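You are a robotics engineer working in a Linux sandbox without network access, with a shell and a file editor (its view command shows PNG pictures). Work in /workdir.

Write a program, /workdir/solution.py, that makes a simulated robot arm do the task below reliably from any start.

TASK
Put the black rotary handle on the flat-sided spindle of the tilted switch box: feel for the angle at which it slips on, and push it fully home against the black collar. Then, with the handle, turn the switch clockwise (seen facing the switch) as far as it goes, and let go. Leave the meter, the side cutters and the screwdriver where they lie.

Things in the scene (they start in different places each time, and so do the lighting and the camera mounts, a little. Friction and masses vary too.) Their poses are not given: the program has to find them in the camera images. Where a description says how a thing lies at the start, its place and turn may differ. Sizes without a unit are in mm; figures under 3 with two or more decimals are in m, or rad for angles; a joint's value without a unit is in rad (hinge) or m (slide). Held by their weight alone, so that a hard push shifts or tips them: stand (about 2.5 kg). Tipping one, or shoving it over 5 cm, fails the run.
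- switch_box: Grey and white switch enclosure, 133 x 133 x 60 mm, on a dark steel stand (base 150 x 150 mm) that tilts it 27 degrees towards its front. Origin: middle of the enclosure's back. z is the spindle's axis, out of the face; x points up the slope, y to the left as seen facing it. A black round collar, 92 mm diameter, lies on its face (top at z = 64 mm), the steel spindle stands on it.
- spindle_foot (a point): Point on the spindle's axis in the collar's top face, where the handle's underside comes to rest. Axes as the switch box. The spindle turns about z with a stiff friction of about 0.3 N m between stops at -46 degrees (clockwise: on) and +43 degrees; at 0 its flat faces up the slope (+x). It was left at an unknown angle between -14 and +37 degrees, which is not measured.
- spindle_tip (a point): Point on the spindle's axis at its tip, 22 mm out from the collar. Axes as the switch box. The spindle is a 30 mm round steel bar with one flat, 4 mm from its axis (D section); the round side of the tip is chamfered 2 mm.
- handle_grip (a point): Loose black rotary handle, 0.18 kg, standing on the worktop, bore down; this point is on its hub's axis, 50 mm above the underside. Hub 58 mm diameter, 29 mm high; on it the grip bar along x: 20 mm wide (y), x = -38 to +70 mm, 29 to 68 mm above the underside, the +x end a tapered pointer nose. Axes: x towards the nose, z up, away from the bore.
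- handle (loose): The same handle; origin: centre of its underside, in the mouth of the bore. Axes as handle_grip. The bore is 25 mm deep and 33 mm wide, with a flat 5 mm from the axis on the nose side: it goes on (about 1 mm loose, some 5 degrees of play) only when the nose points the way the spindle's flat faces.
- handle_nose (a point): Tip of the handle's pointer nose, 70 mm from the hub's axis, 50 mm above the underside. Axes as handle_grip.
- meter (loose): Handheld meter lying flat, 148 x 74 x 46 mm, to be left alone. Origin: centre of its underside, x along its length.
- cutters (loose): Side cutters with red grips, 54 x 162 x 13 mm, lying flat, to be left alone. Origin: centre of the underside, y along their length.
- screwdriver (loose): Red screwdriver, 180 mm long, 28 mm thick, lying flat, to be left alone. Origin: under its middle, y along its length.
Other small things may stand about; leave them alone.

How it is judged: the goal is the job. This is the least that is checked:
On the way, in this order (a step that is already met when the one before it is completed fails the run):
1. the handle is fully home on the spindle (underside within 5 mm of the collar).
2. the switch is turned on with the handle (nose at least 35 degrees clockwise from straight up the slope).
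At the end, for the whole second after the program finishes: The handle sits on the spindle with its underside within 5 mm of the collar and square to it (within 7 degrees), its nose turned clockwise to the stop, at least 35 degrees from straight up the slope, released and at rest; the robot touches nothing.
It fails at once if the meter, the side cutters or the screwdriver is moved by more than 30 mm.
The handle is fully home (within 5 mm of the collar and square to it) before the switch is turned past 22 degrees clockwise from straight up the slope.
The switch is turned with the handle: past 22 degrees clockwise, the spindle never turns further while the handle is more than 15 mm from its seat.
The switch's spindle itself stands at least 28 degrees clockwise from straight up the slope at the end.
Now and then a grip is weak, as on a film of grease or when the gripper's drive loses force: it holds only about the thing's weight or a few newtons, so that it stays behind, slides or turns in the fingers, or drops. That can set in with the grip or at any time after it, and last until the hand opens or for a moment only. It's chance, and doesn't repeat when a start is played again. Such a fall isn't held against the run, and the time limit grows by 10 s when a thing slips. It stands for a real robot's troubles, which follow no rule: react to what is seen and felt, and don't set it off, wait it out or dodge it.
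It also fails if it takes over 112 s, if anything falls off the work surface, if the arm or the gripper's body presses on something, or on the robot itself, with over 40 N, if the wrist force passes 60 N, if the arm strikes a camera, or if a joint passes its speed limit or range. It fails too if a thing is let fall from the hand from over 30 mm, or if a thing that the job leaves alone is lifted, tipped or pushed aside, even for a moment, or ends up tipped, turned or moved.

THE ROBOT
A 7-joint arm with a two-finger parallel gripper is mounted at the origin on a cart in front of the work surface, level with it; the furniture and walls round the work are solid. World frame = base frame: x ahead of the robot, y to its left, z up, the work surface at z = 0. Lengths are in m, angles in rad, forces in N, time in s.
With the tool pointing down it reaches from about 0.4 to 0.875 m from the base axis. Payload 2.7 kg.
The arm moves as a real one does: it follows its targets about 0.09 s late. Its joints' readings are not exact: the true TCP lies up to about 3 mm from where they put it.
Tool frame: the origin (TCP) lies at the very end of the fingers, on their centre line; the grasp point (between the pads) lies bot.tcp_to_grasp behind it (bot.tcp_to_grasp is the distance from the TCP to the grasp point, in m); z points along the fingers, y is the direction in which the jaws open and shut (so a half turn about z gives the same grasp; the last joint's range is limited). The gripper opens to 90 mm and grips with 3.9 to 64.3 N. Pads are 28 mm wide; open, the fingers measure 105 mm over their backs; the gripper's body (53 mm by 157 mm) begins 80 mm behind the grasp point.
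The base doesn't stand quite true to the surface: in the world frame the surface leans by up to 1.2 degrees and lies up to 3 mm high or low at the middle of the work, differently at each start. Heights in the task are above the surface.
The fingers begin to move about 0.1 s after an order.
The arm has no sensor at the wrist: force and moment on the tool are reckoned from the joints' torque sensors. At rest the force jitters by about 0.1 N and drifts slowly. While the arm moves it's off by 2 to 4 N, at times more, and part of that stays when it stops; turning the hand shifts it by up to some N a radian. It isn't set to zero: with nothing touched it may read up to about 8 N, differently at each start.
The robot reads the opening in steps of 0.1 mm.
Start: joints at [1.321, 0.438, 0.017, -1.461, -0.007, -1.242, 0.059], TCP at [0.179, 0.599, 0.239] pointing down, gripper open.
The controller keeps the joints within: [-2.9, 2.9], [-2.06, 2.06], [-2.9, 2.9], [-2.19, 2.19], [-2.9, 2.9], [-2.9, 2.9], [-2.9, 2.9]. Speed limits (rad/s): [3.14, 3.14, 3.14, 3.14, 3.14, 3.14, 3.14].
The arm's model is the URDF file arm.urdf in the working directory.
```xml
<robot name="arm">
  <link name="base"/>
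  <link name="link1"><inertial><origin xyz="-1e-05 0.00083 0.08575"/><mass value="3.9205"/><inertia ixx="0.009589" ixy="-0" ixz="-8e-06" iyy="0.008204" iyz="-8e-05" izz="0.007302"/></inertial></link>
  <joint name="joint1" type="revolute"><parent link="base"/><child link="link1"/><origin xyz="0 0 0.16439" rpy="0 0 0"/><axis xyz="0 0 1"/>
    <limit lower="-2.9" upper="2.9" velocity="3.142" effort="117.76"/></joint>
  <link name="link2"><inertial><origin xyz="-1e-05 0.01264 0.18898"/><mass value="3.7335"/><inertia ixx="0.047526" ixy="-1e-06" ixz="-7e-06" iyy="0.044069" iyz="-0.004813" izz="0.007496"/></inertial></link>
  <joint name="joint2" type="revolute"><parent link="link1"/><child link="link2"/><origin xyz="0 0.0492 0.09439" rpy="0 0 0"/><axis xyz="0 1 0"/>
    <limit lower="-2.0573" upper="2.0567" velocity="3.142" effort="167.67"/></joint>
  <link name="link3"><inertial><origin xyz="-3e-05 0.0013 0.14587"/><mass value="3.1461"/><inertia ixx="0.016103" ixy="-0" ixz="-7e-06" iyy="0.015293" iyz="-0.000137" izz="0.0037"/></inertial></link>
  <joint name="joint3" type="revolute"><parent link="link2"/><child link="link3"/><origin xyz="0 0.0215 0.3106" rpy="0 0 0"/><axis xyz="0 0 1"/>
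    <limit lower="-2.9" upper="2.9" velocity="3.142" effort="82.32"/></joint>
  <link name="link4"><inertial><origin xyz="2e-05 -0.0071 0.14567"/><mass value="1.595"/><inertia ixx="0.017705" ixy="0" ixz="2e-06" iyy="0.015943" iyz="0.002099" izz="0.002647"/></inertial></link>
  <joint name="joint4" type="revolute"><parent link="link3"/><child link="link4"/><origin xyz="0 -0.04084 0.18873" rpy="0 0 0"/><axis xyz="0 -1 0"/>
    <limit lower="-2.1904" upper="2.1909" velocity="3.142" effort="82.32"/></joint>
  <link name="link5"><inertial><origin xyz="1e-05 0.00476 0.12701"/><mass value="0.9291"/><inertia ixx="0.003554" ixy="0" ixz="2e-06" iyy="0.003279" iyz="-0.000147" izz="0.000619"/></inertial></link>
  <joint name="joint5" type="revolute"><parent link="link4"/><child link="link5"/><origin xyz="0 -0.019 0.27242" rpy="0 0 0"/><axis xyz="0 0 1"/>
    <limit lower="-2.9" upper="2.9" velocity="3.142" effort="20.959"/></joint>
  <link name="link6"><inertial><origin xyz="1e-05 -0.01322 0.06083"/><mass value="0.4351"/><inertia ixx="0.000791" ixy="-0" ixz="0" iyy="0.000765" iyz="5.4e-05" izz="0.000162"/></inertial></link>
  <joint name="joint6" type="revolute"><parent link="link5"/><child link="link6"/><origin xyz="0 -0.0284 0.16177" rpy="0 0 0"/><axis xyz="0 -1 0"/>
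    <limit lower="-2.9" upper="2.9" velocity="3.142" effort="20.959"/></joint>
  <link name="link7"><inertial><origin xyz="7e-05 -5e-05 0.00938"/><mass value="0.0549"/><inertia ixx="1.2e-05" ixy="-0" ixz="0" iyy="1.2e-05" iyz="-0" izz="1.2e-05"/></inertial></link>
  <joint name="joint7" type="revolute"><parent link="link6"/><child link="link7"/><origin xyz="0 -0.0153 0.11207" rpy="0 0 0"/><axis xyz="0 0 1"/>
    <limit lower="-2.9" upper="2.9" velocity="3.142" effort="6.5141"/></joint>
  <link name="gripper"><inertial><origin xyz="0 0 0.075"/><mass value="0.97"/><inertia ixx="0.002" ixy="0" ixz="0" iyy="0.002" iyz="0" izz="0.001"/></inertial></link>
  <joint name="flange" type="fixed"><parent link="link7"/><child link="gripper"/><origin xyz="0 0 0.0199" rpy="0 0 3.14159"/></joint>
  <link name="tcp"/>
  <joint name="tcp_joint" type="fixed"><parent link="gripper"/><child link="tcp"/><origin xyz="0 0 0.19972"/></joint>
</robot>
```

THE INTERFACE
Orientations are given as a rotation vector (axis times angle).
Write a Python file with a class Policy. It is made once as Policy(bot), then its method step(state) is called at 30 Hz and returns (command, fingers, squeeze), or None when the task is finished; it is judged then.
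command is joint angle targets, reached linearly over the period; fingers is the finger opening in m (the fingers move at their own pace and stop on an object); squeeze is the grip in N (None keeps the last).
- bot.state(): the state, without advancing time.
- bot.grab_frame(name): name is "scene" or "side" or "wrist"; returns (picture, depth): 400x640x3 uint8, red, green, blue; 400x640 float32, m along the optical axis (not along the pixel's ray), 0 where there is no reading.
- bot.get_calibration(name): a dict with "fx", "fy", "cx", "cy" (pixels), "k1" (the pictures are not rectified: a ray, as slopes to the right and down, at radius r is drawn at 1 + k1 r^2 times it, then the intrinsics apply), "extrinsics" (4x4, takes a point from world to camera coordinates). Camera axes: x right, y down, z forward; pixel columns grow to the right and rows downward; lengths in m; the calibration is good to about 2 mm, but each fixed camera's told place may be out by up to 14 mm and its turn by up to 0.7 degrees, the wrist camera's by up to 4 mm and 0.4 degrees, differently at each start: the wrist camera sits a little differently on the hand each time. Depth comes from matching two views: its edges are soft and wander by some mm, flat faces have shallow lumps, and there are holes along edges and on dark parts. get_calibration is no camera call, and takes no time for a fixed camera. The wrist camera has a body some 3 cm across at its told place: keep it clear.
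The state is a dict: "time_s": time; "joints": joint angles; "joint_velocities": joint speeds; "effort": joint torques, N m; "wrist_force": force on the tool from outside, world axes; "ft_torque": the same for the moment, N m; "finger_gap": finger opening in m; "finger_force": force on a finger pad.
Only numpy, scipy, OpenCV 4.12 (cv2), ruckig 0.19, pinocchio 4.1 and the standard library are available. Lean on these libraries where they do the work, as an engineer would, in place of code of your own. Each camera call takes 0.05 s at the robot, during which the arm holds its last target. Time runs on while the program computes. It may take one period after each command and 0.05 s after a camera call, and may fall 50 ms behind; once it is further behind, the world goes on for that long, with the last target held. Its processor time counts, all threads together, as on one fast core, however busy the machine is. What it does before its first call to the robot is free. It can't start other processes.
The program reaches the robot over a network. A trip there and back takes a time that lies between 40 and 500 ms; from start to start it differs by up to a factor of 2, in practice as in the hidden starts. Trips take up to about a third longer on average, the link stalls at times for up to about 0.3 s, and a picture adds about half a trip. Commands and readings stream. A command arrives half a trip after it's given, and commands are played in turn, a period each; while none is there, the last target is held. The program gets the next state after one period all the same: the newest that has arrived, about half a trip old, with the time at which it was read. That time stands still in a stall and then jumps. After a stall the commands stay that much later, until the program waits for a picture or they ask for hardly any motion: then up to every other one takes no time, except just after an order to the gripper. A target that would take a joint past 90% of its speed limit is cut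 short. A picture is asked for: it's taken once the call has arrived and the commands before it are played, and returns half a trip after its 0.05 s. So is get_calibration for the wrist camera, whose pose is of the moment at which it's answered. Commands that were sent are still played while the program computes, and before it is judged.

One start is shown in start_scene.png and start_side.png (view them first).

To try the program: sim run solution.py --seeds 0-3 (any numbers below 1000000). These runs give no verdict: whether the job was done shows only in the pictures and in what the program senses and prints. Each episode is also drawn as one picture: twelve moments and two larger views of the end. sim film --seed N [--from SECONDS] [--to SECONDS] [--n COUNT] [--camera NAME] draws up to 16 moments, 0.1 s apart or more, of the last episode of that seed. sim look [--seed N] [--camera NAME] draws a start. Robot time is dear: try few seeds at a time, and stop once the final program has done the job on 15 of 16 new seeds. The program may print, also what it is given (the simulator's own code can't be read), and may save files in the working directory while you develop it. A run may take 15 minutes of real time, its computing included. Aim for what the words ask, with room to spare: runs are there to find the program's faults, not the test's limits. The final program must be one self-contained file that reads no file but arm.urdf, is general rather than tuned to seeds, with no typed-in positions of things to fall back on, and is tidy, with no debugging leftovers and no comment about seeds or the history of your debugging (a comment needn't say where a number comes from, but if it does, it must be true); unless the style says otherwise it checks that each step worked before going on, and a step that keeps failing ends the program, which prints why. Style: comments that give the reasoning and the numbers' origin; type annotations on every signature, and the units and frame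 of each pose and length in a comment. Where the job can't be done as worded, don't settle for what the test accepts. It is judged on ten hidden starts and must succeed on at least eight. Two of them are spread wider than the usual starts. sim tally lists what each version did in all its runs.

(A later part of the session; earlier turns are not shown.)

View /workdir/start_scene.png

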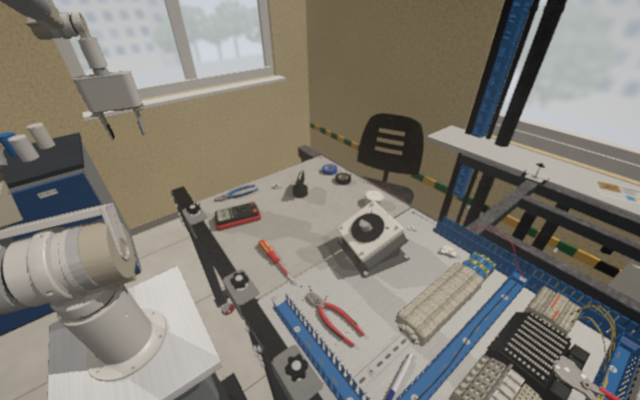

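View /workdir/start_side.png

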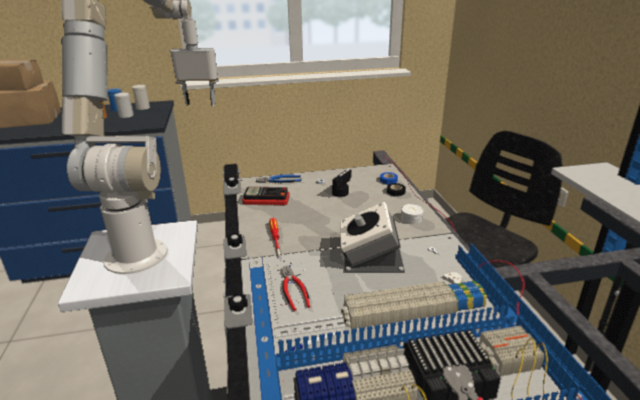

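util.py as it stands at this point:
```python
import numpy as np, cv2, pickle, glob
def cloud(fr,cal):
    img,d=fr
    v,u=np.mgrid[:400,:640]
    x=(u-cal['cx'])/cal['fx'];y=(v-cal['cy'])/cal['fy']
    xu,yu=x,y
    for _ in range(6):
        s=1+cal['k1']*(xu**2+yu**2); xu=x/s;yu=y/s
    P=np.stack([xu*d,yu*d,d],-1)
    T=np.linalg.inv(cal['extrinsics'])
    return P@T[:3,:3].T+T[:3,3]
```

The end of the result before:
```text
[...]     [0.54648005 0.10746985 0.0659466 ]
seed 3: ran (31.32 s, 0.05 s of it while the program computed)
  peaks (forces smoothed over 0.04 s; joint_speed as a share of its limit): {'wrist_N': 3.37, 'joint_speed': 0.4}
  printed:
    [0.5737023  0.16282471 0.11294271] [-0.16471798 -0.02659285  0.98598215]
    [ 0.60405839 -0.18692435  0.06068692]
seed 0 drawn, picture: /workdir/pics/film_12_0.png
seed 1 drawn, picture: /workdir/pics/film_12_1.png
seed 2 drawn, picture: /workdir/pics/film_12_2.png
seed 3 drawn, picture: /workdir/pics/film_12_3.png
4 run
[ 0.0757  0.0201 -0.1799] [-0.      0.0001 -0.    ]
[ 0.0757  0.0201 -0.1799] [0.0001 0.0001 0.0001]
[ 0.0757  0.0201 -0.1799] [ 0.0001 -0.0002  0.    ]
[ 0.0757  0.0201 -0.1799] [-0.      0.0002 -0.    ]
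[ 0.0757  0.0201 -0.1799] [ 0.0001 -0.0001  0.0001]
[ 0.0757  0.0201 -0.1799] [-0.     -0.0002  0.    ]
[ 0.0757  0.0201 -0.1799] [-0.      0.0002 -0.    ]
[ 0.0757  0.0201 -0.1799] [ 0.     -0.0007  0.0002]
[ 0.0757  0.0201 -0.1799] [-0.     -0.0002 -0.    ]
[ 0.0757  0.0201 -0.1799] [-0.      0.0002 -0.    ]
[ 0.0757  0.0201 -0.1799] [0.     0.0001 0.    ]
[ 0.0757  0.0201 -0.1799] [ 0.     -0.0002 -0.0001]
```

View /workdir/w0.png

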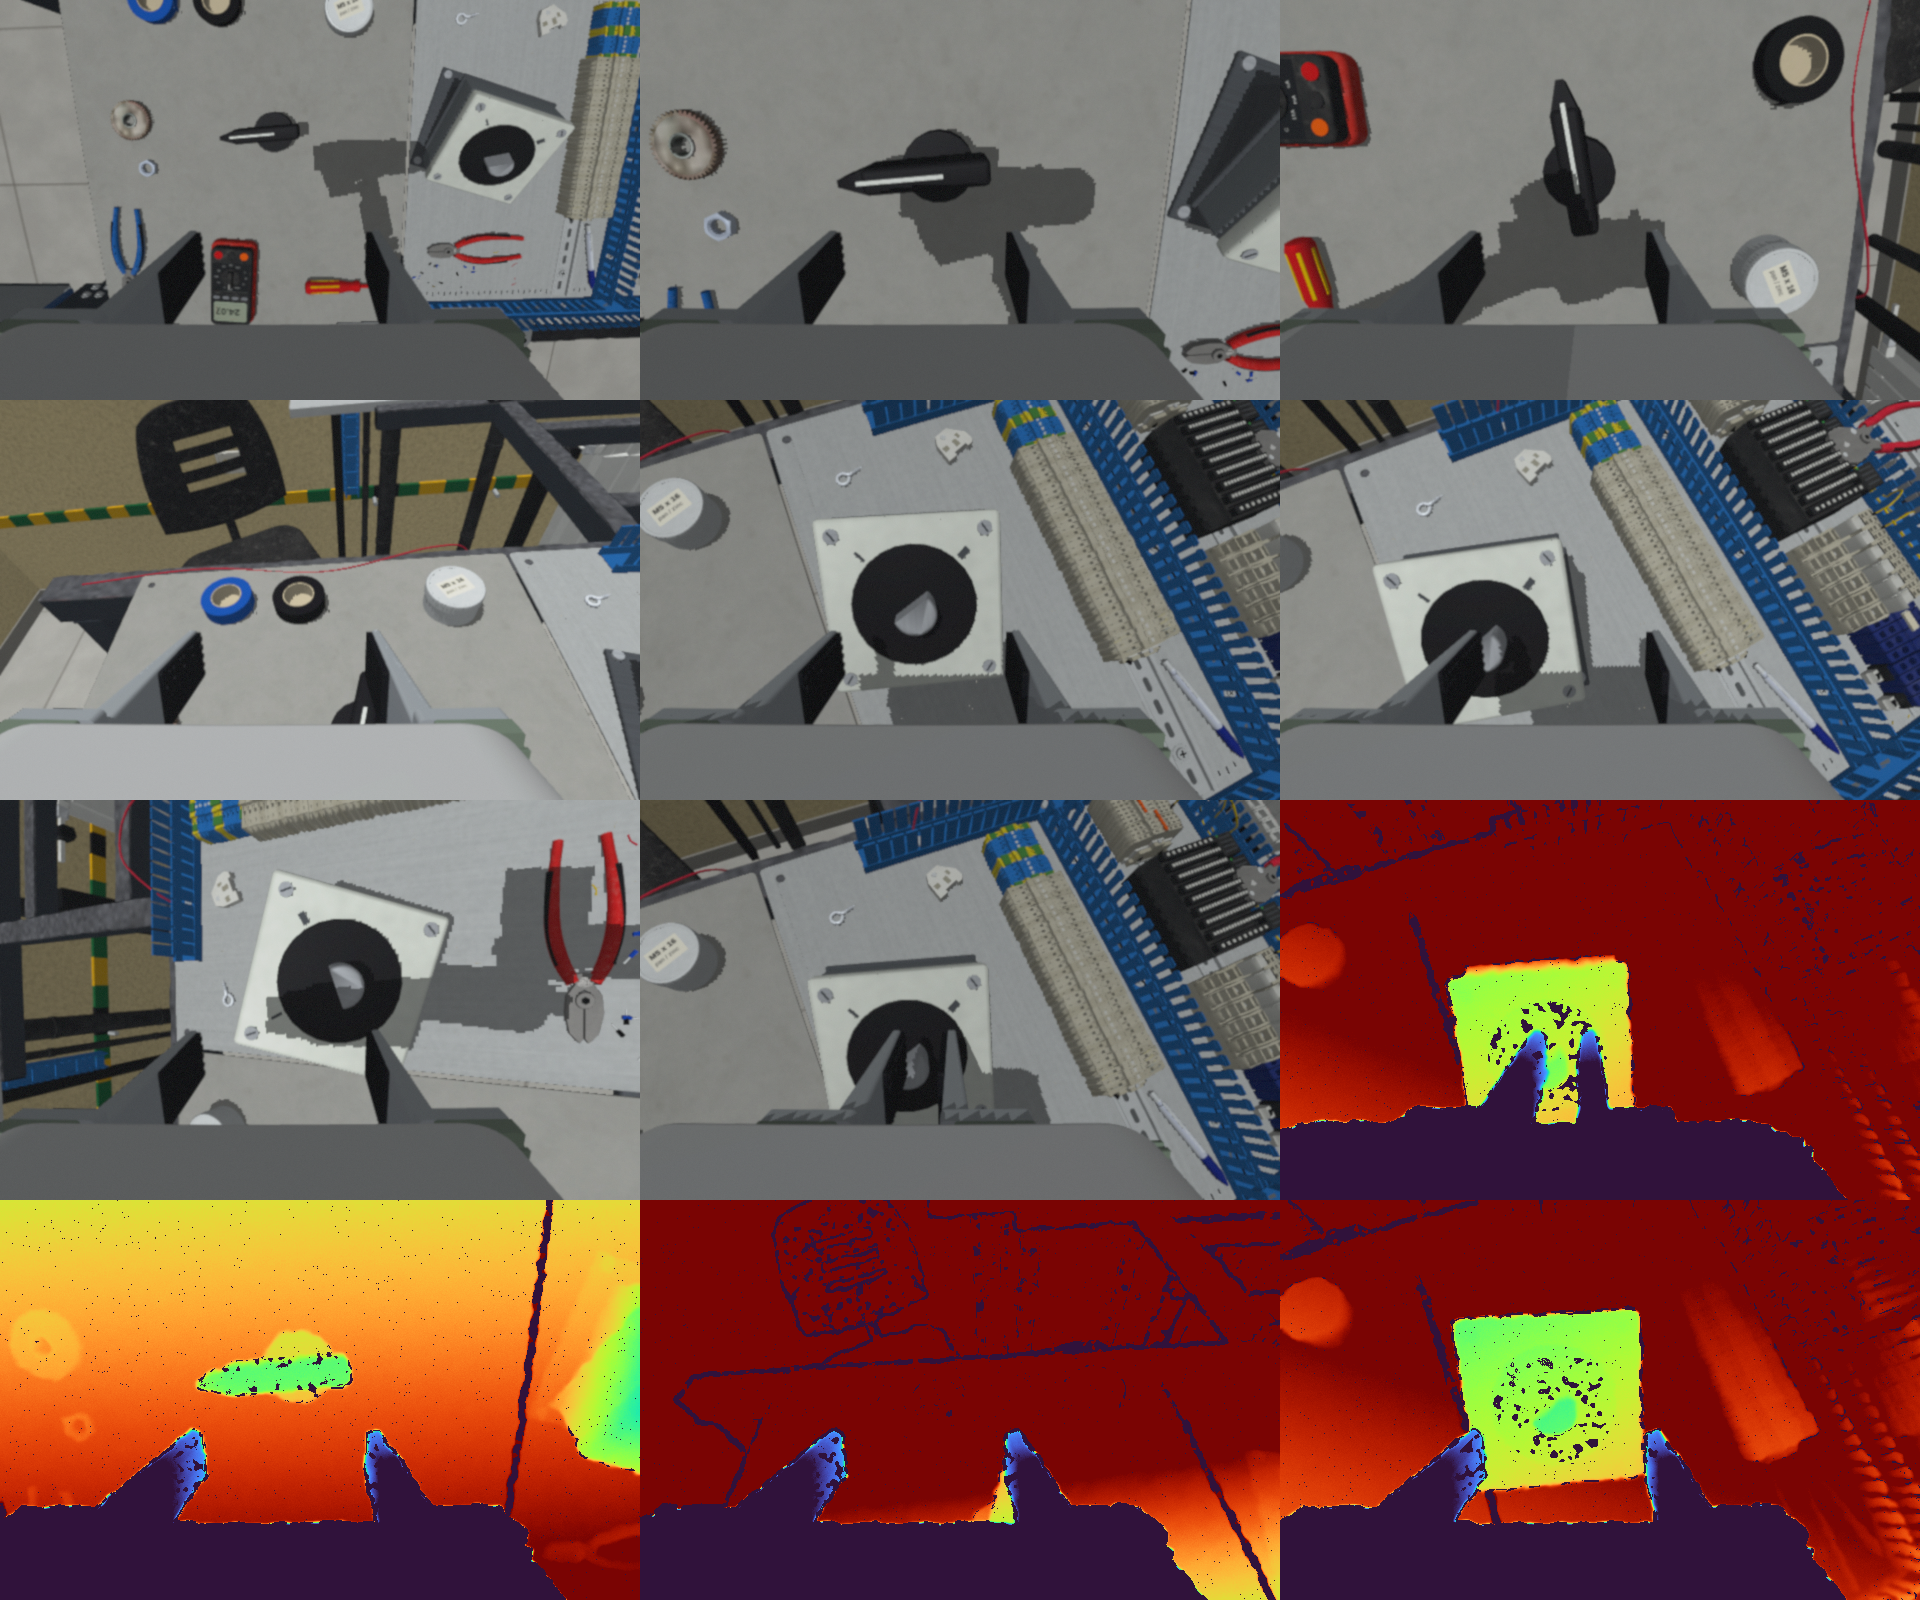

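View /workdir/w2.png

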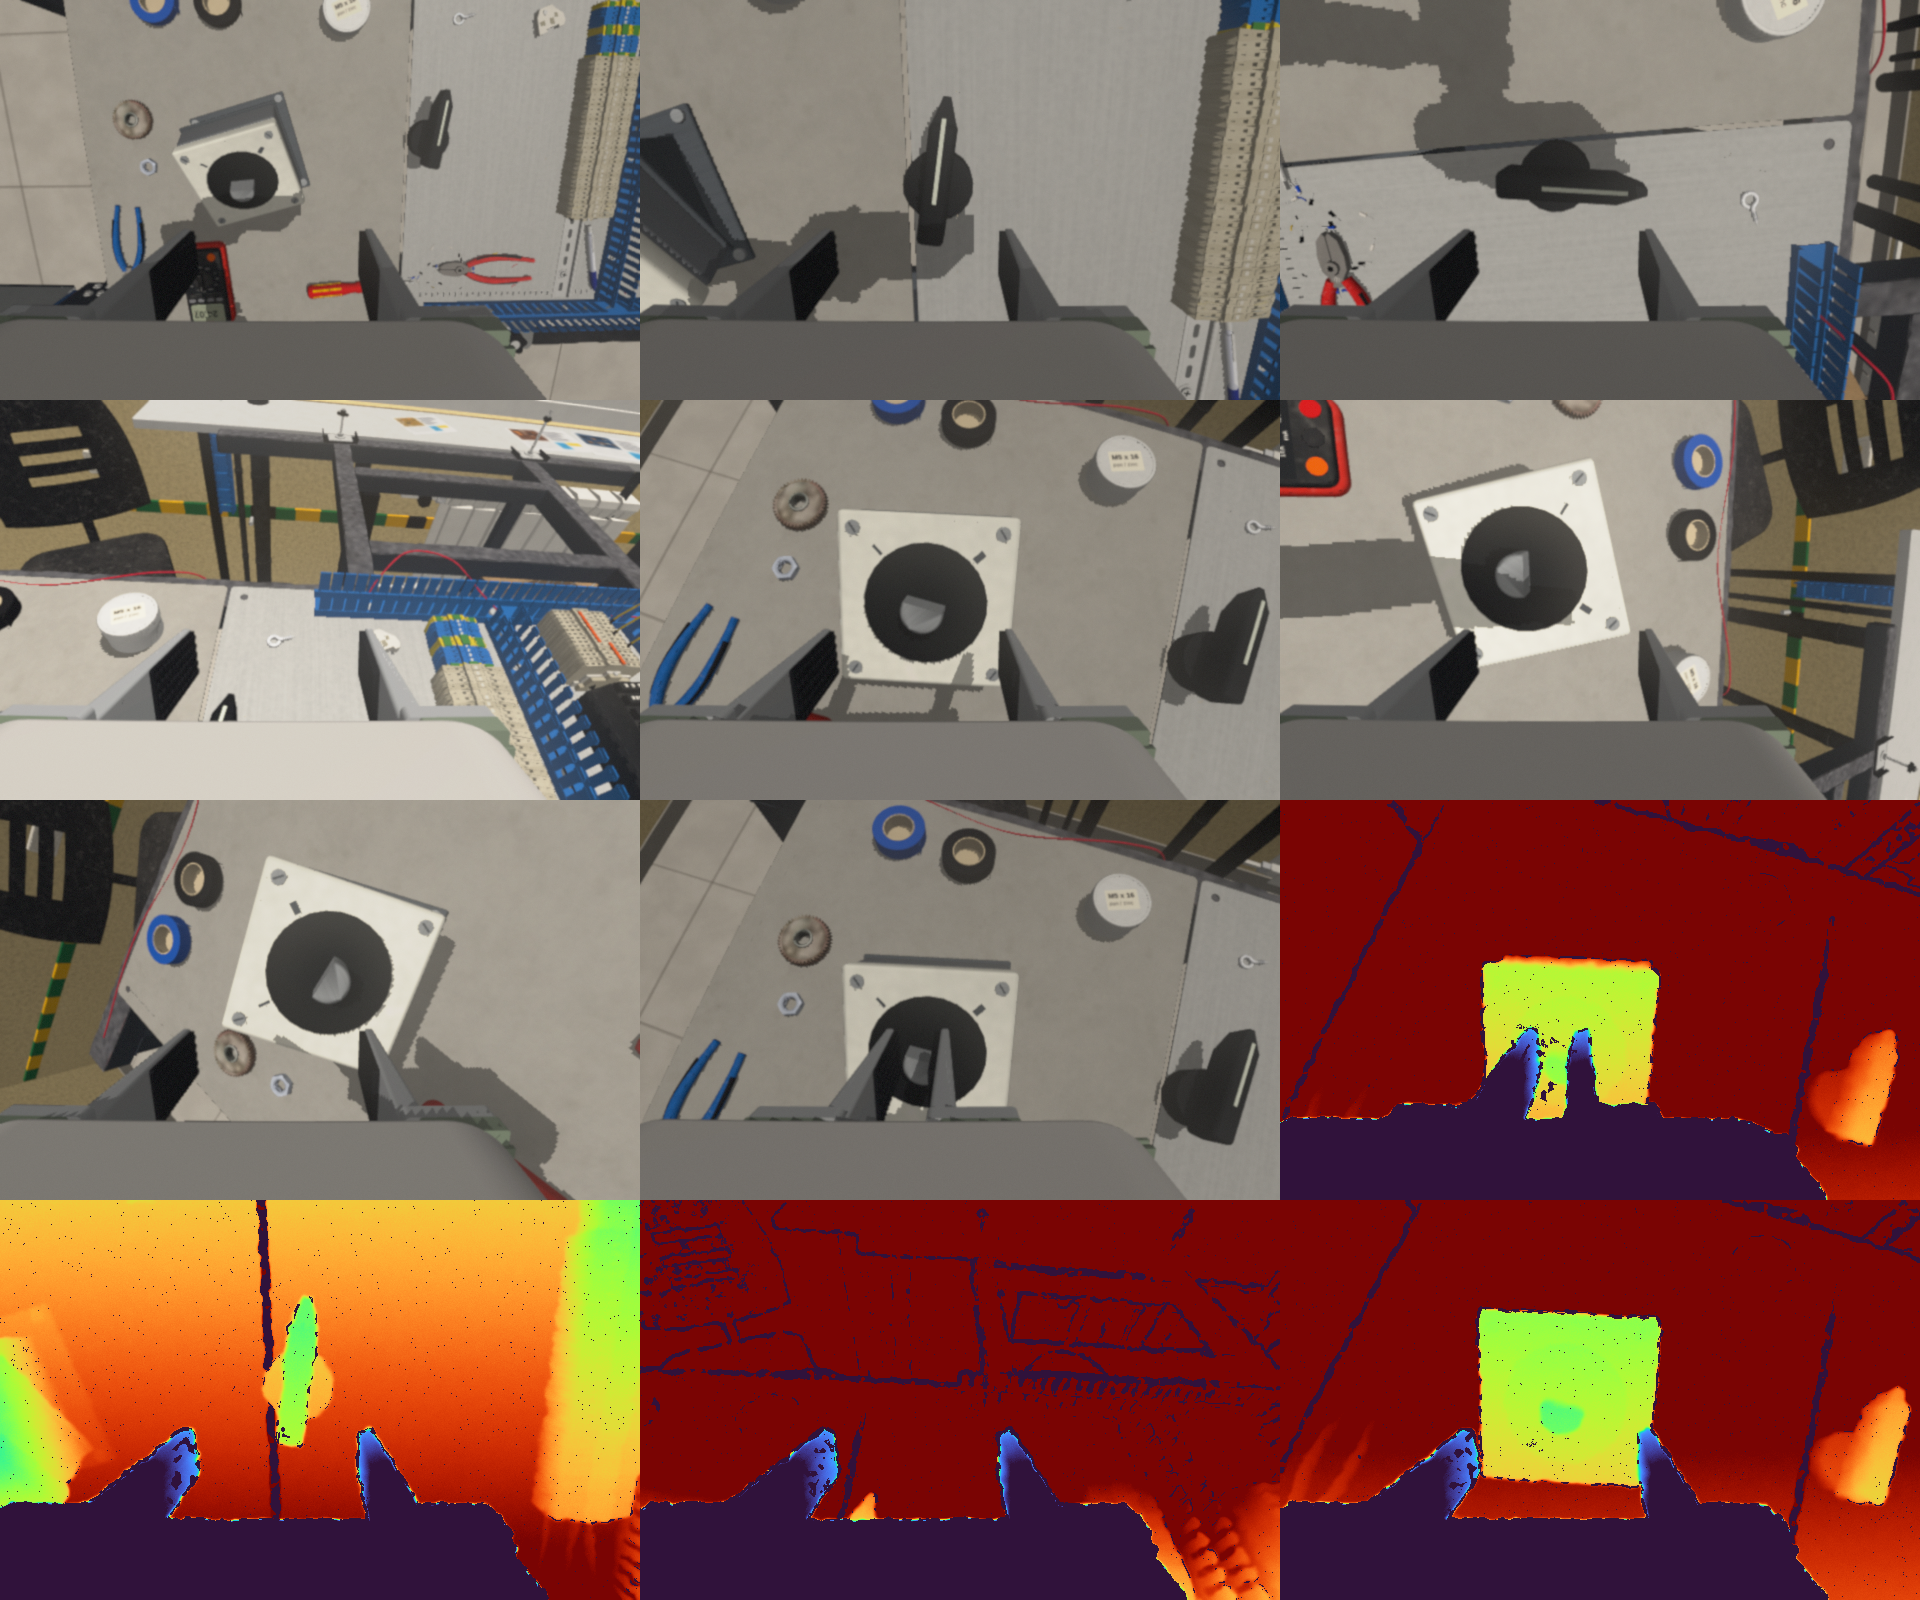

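```bash
cd /workdir; cat > v3.py <<'E'
from util import *
rows=[]
for i,f in enumerate(sorted(glob.glob('data/w_*'))):
    D,log=pickle.load(open(f,'rb'))
    r=[]
    for k in (1,2):
        im=D[k][1][0][70:270,190:390,::-1]
        r.append(cv2.resize((255*(im/255.)**.6).astype(np.uint8),(480,480),interpolation=cv2.INTER_CUBIC))
    r.append(cv2.resize(D[4][1][0][160:256,235:331,::-1],(480,480),interpolation=cv2.INTER_CUBIC))
    d=D[4][1][1][160:256,235:331]
    r.append(cv2.resize(cv2.applyColorMap(np.clip((d-np.median(d)+.03)/.045*255,0,255).astype(np.uint8),cv2.COLORMAP_TURBO),(480,480),interpolation=0))
    rows.append(np.hstack(r))
cv2.imwrite('a.png',np.vstack(rows))
E
python3 v3.py; python3 -c "import matplotlib"
```

View /workdir/a.png

View /workdir/pics/film_12_0.png

```text
Traceback (most recent call last):
  File "<string>", line 1, in <module>
    import matplotlib
ModuleNotFoundError: No module named 'matplotlib'
```

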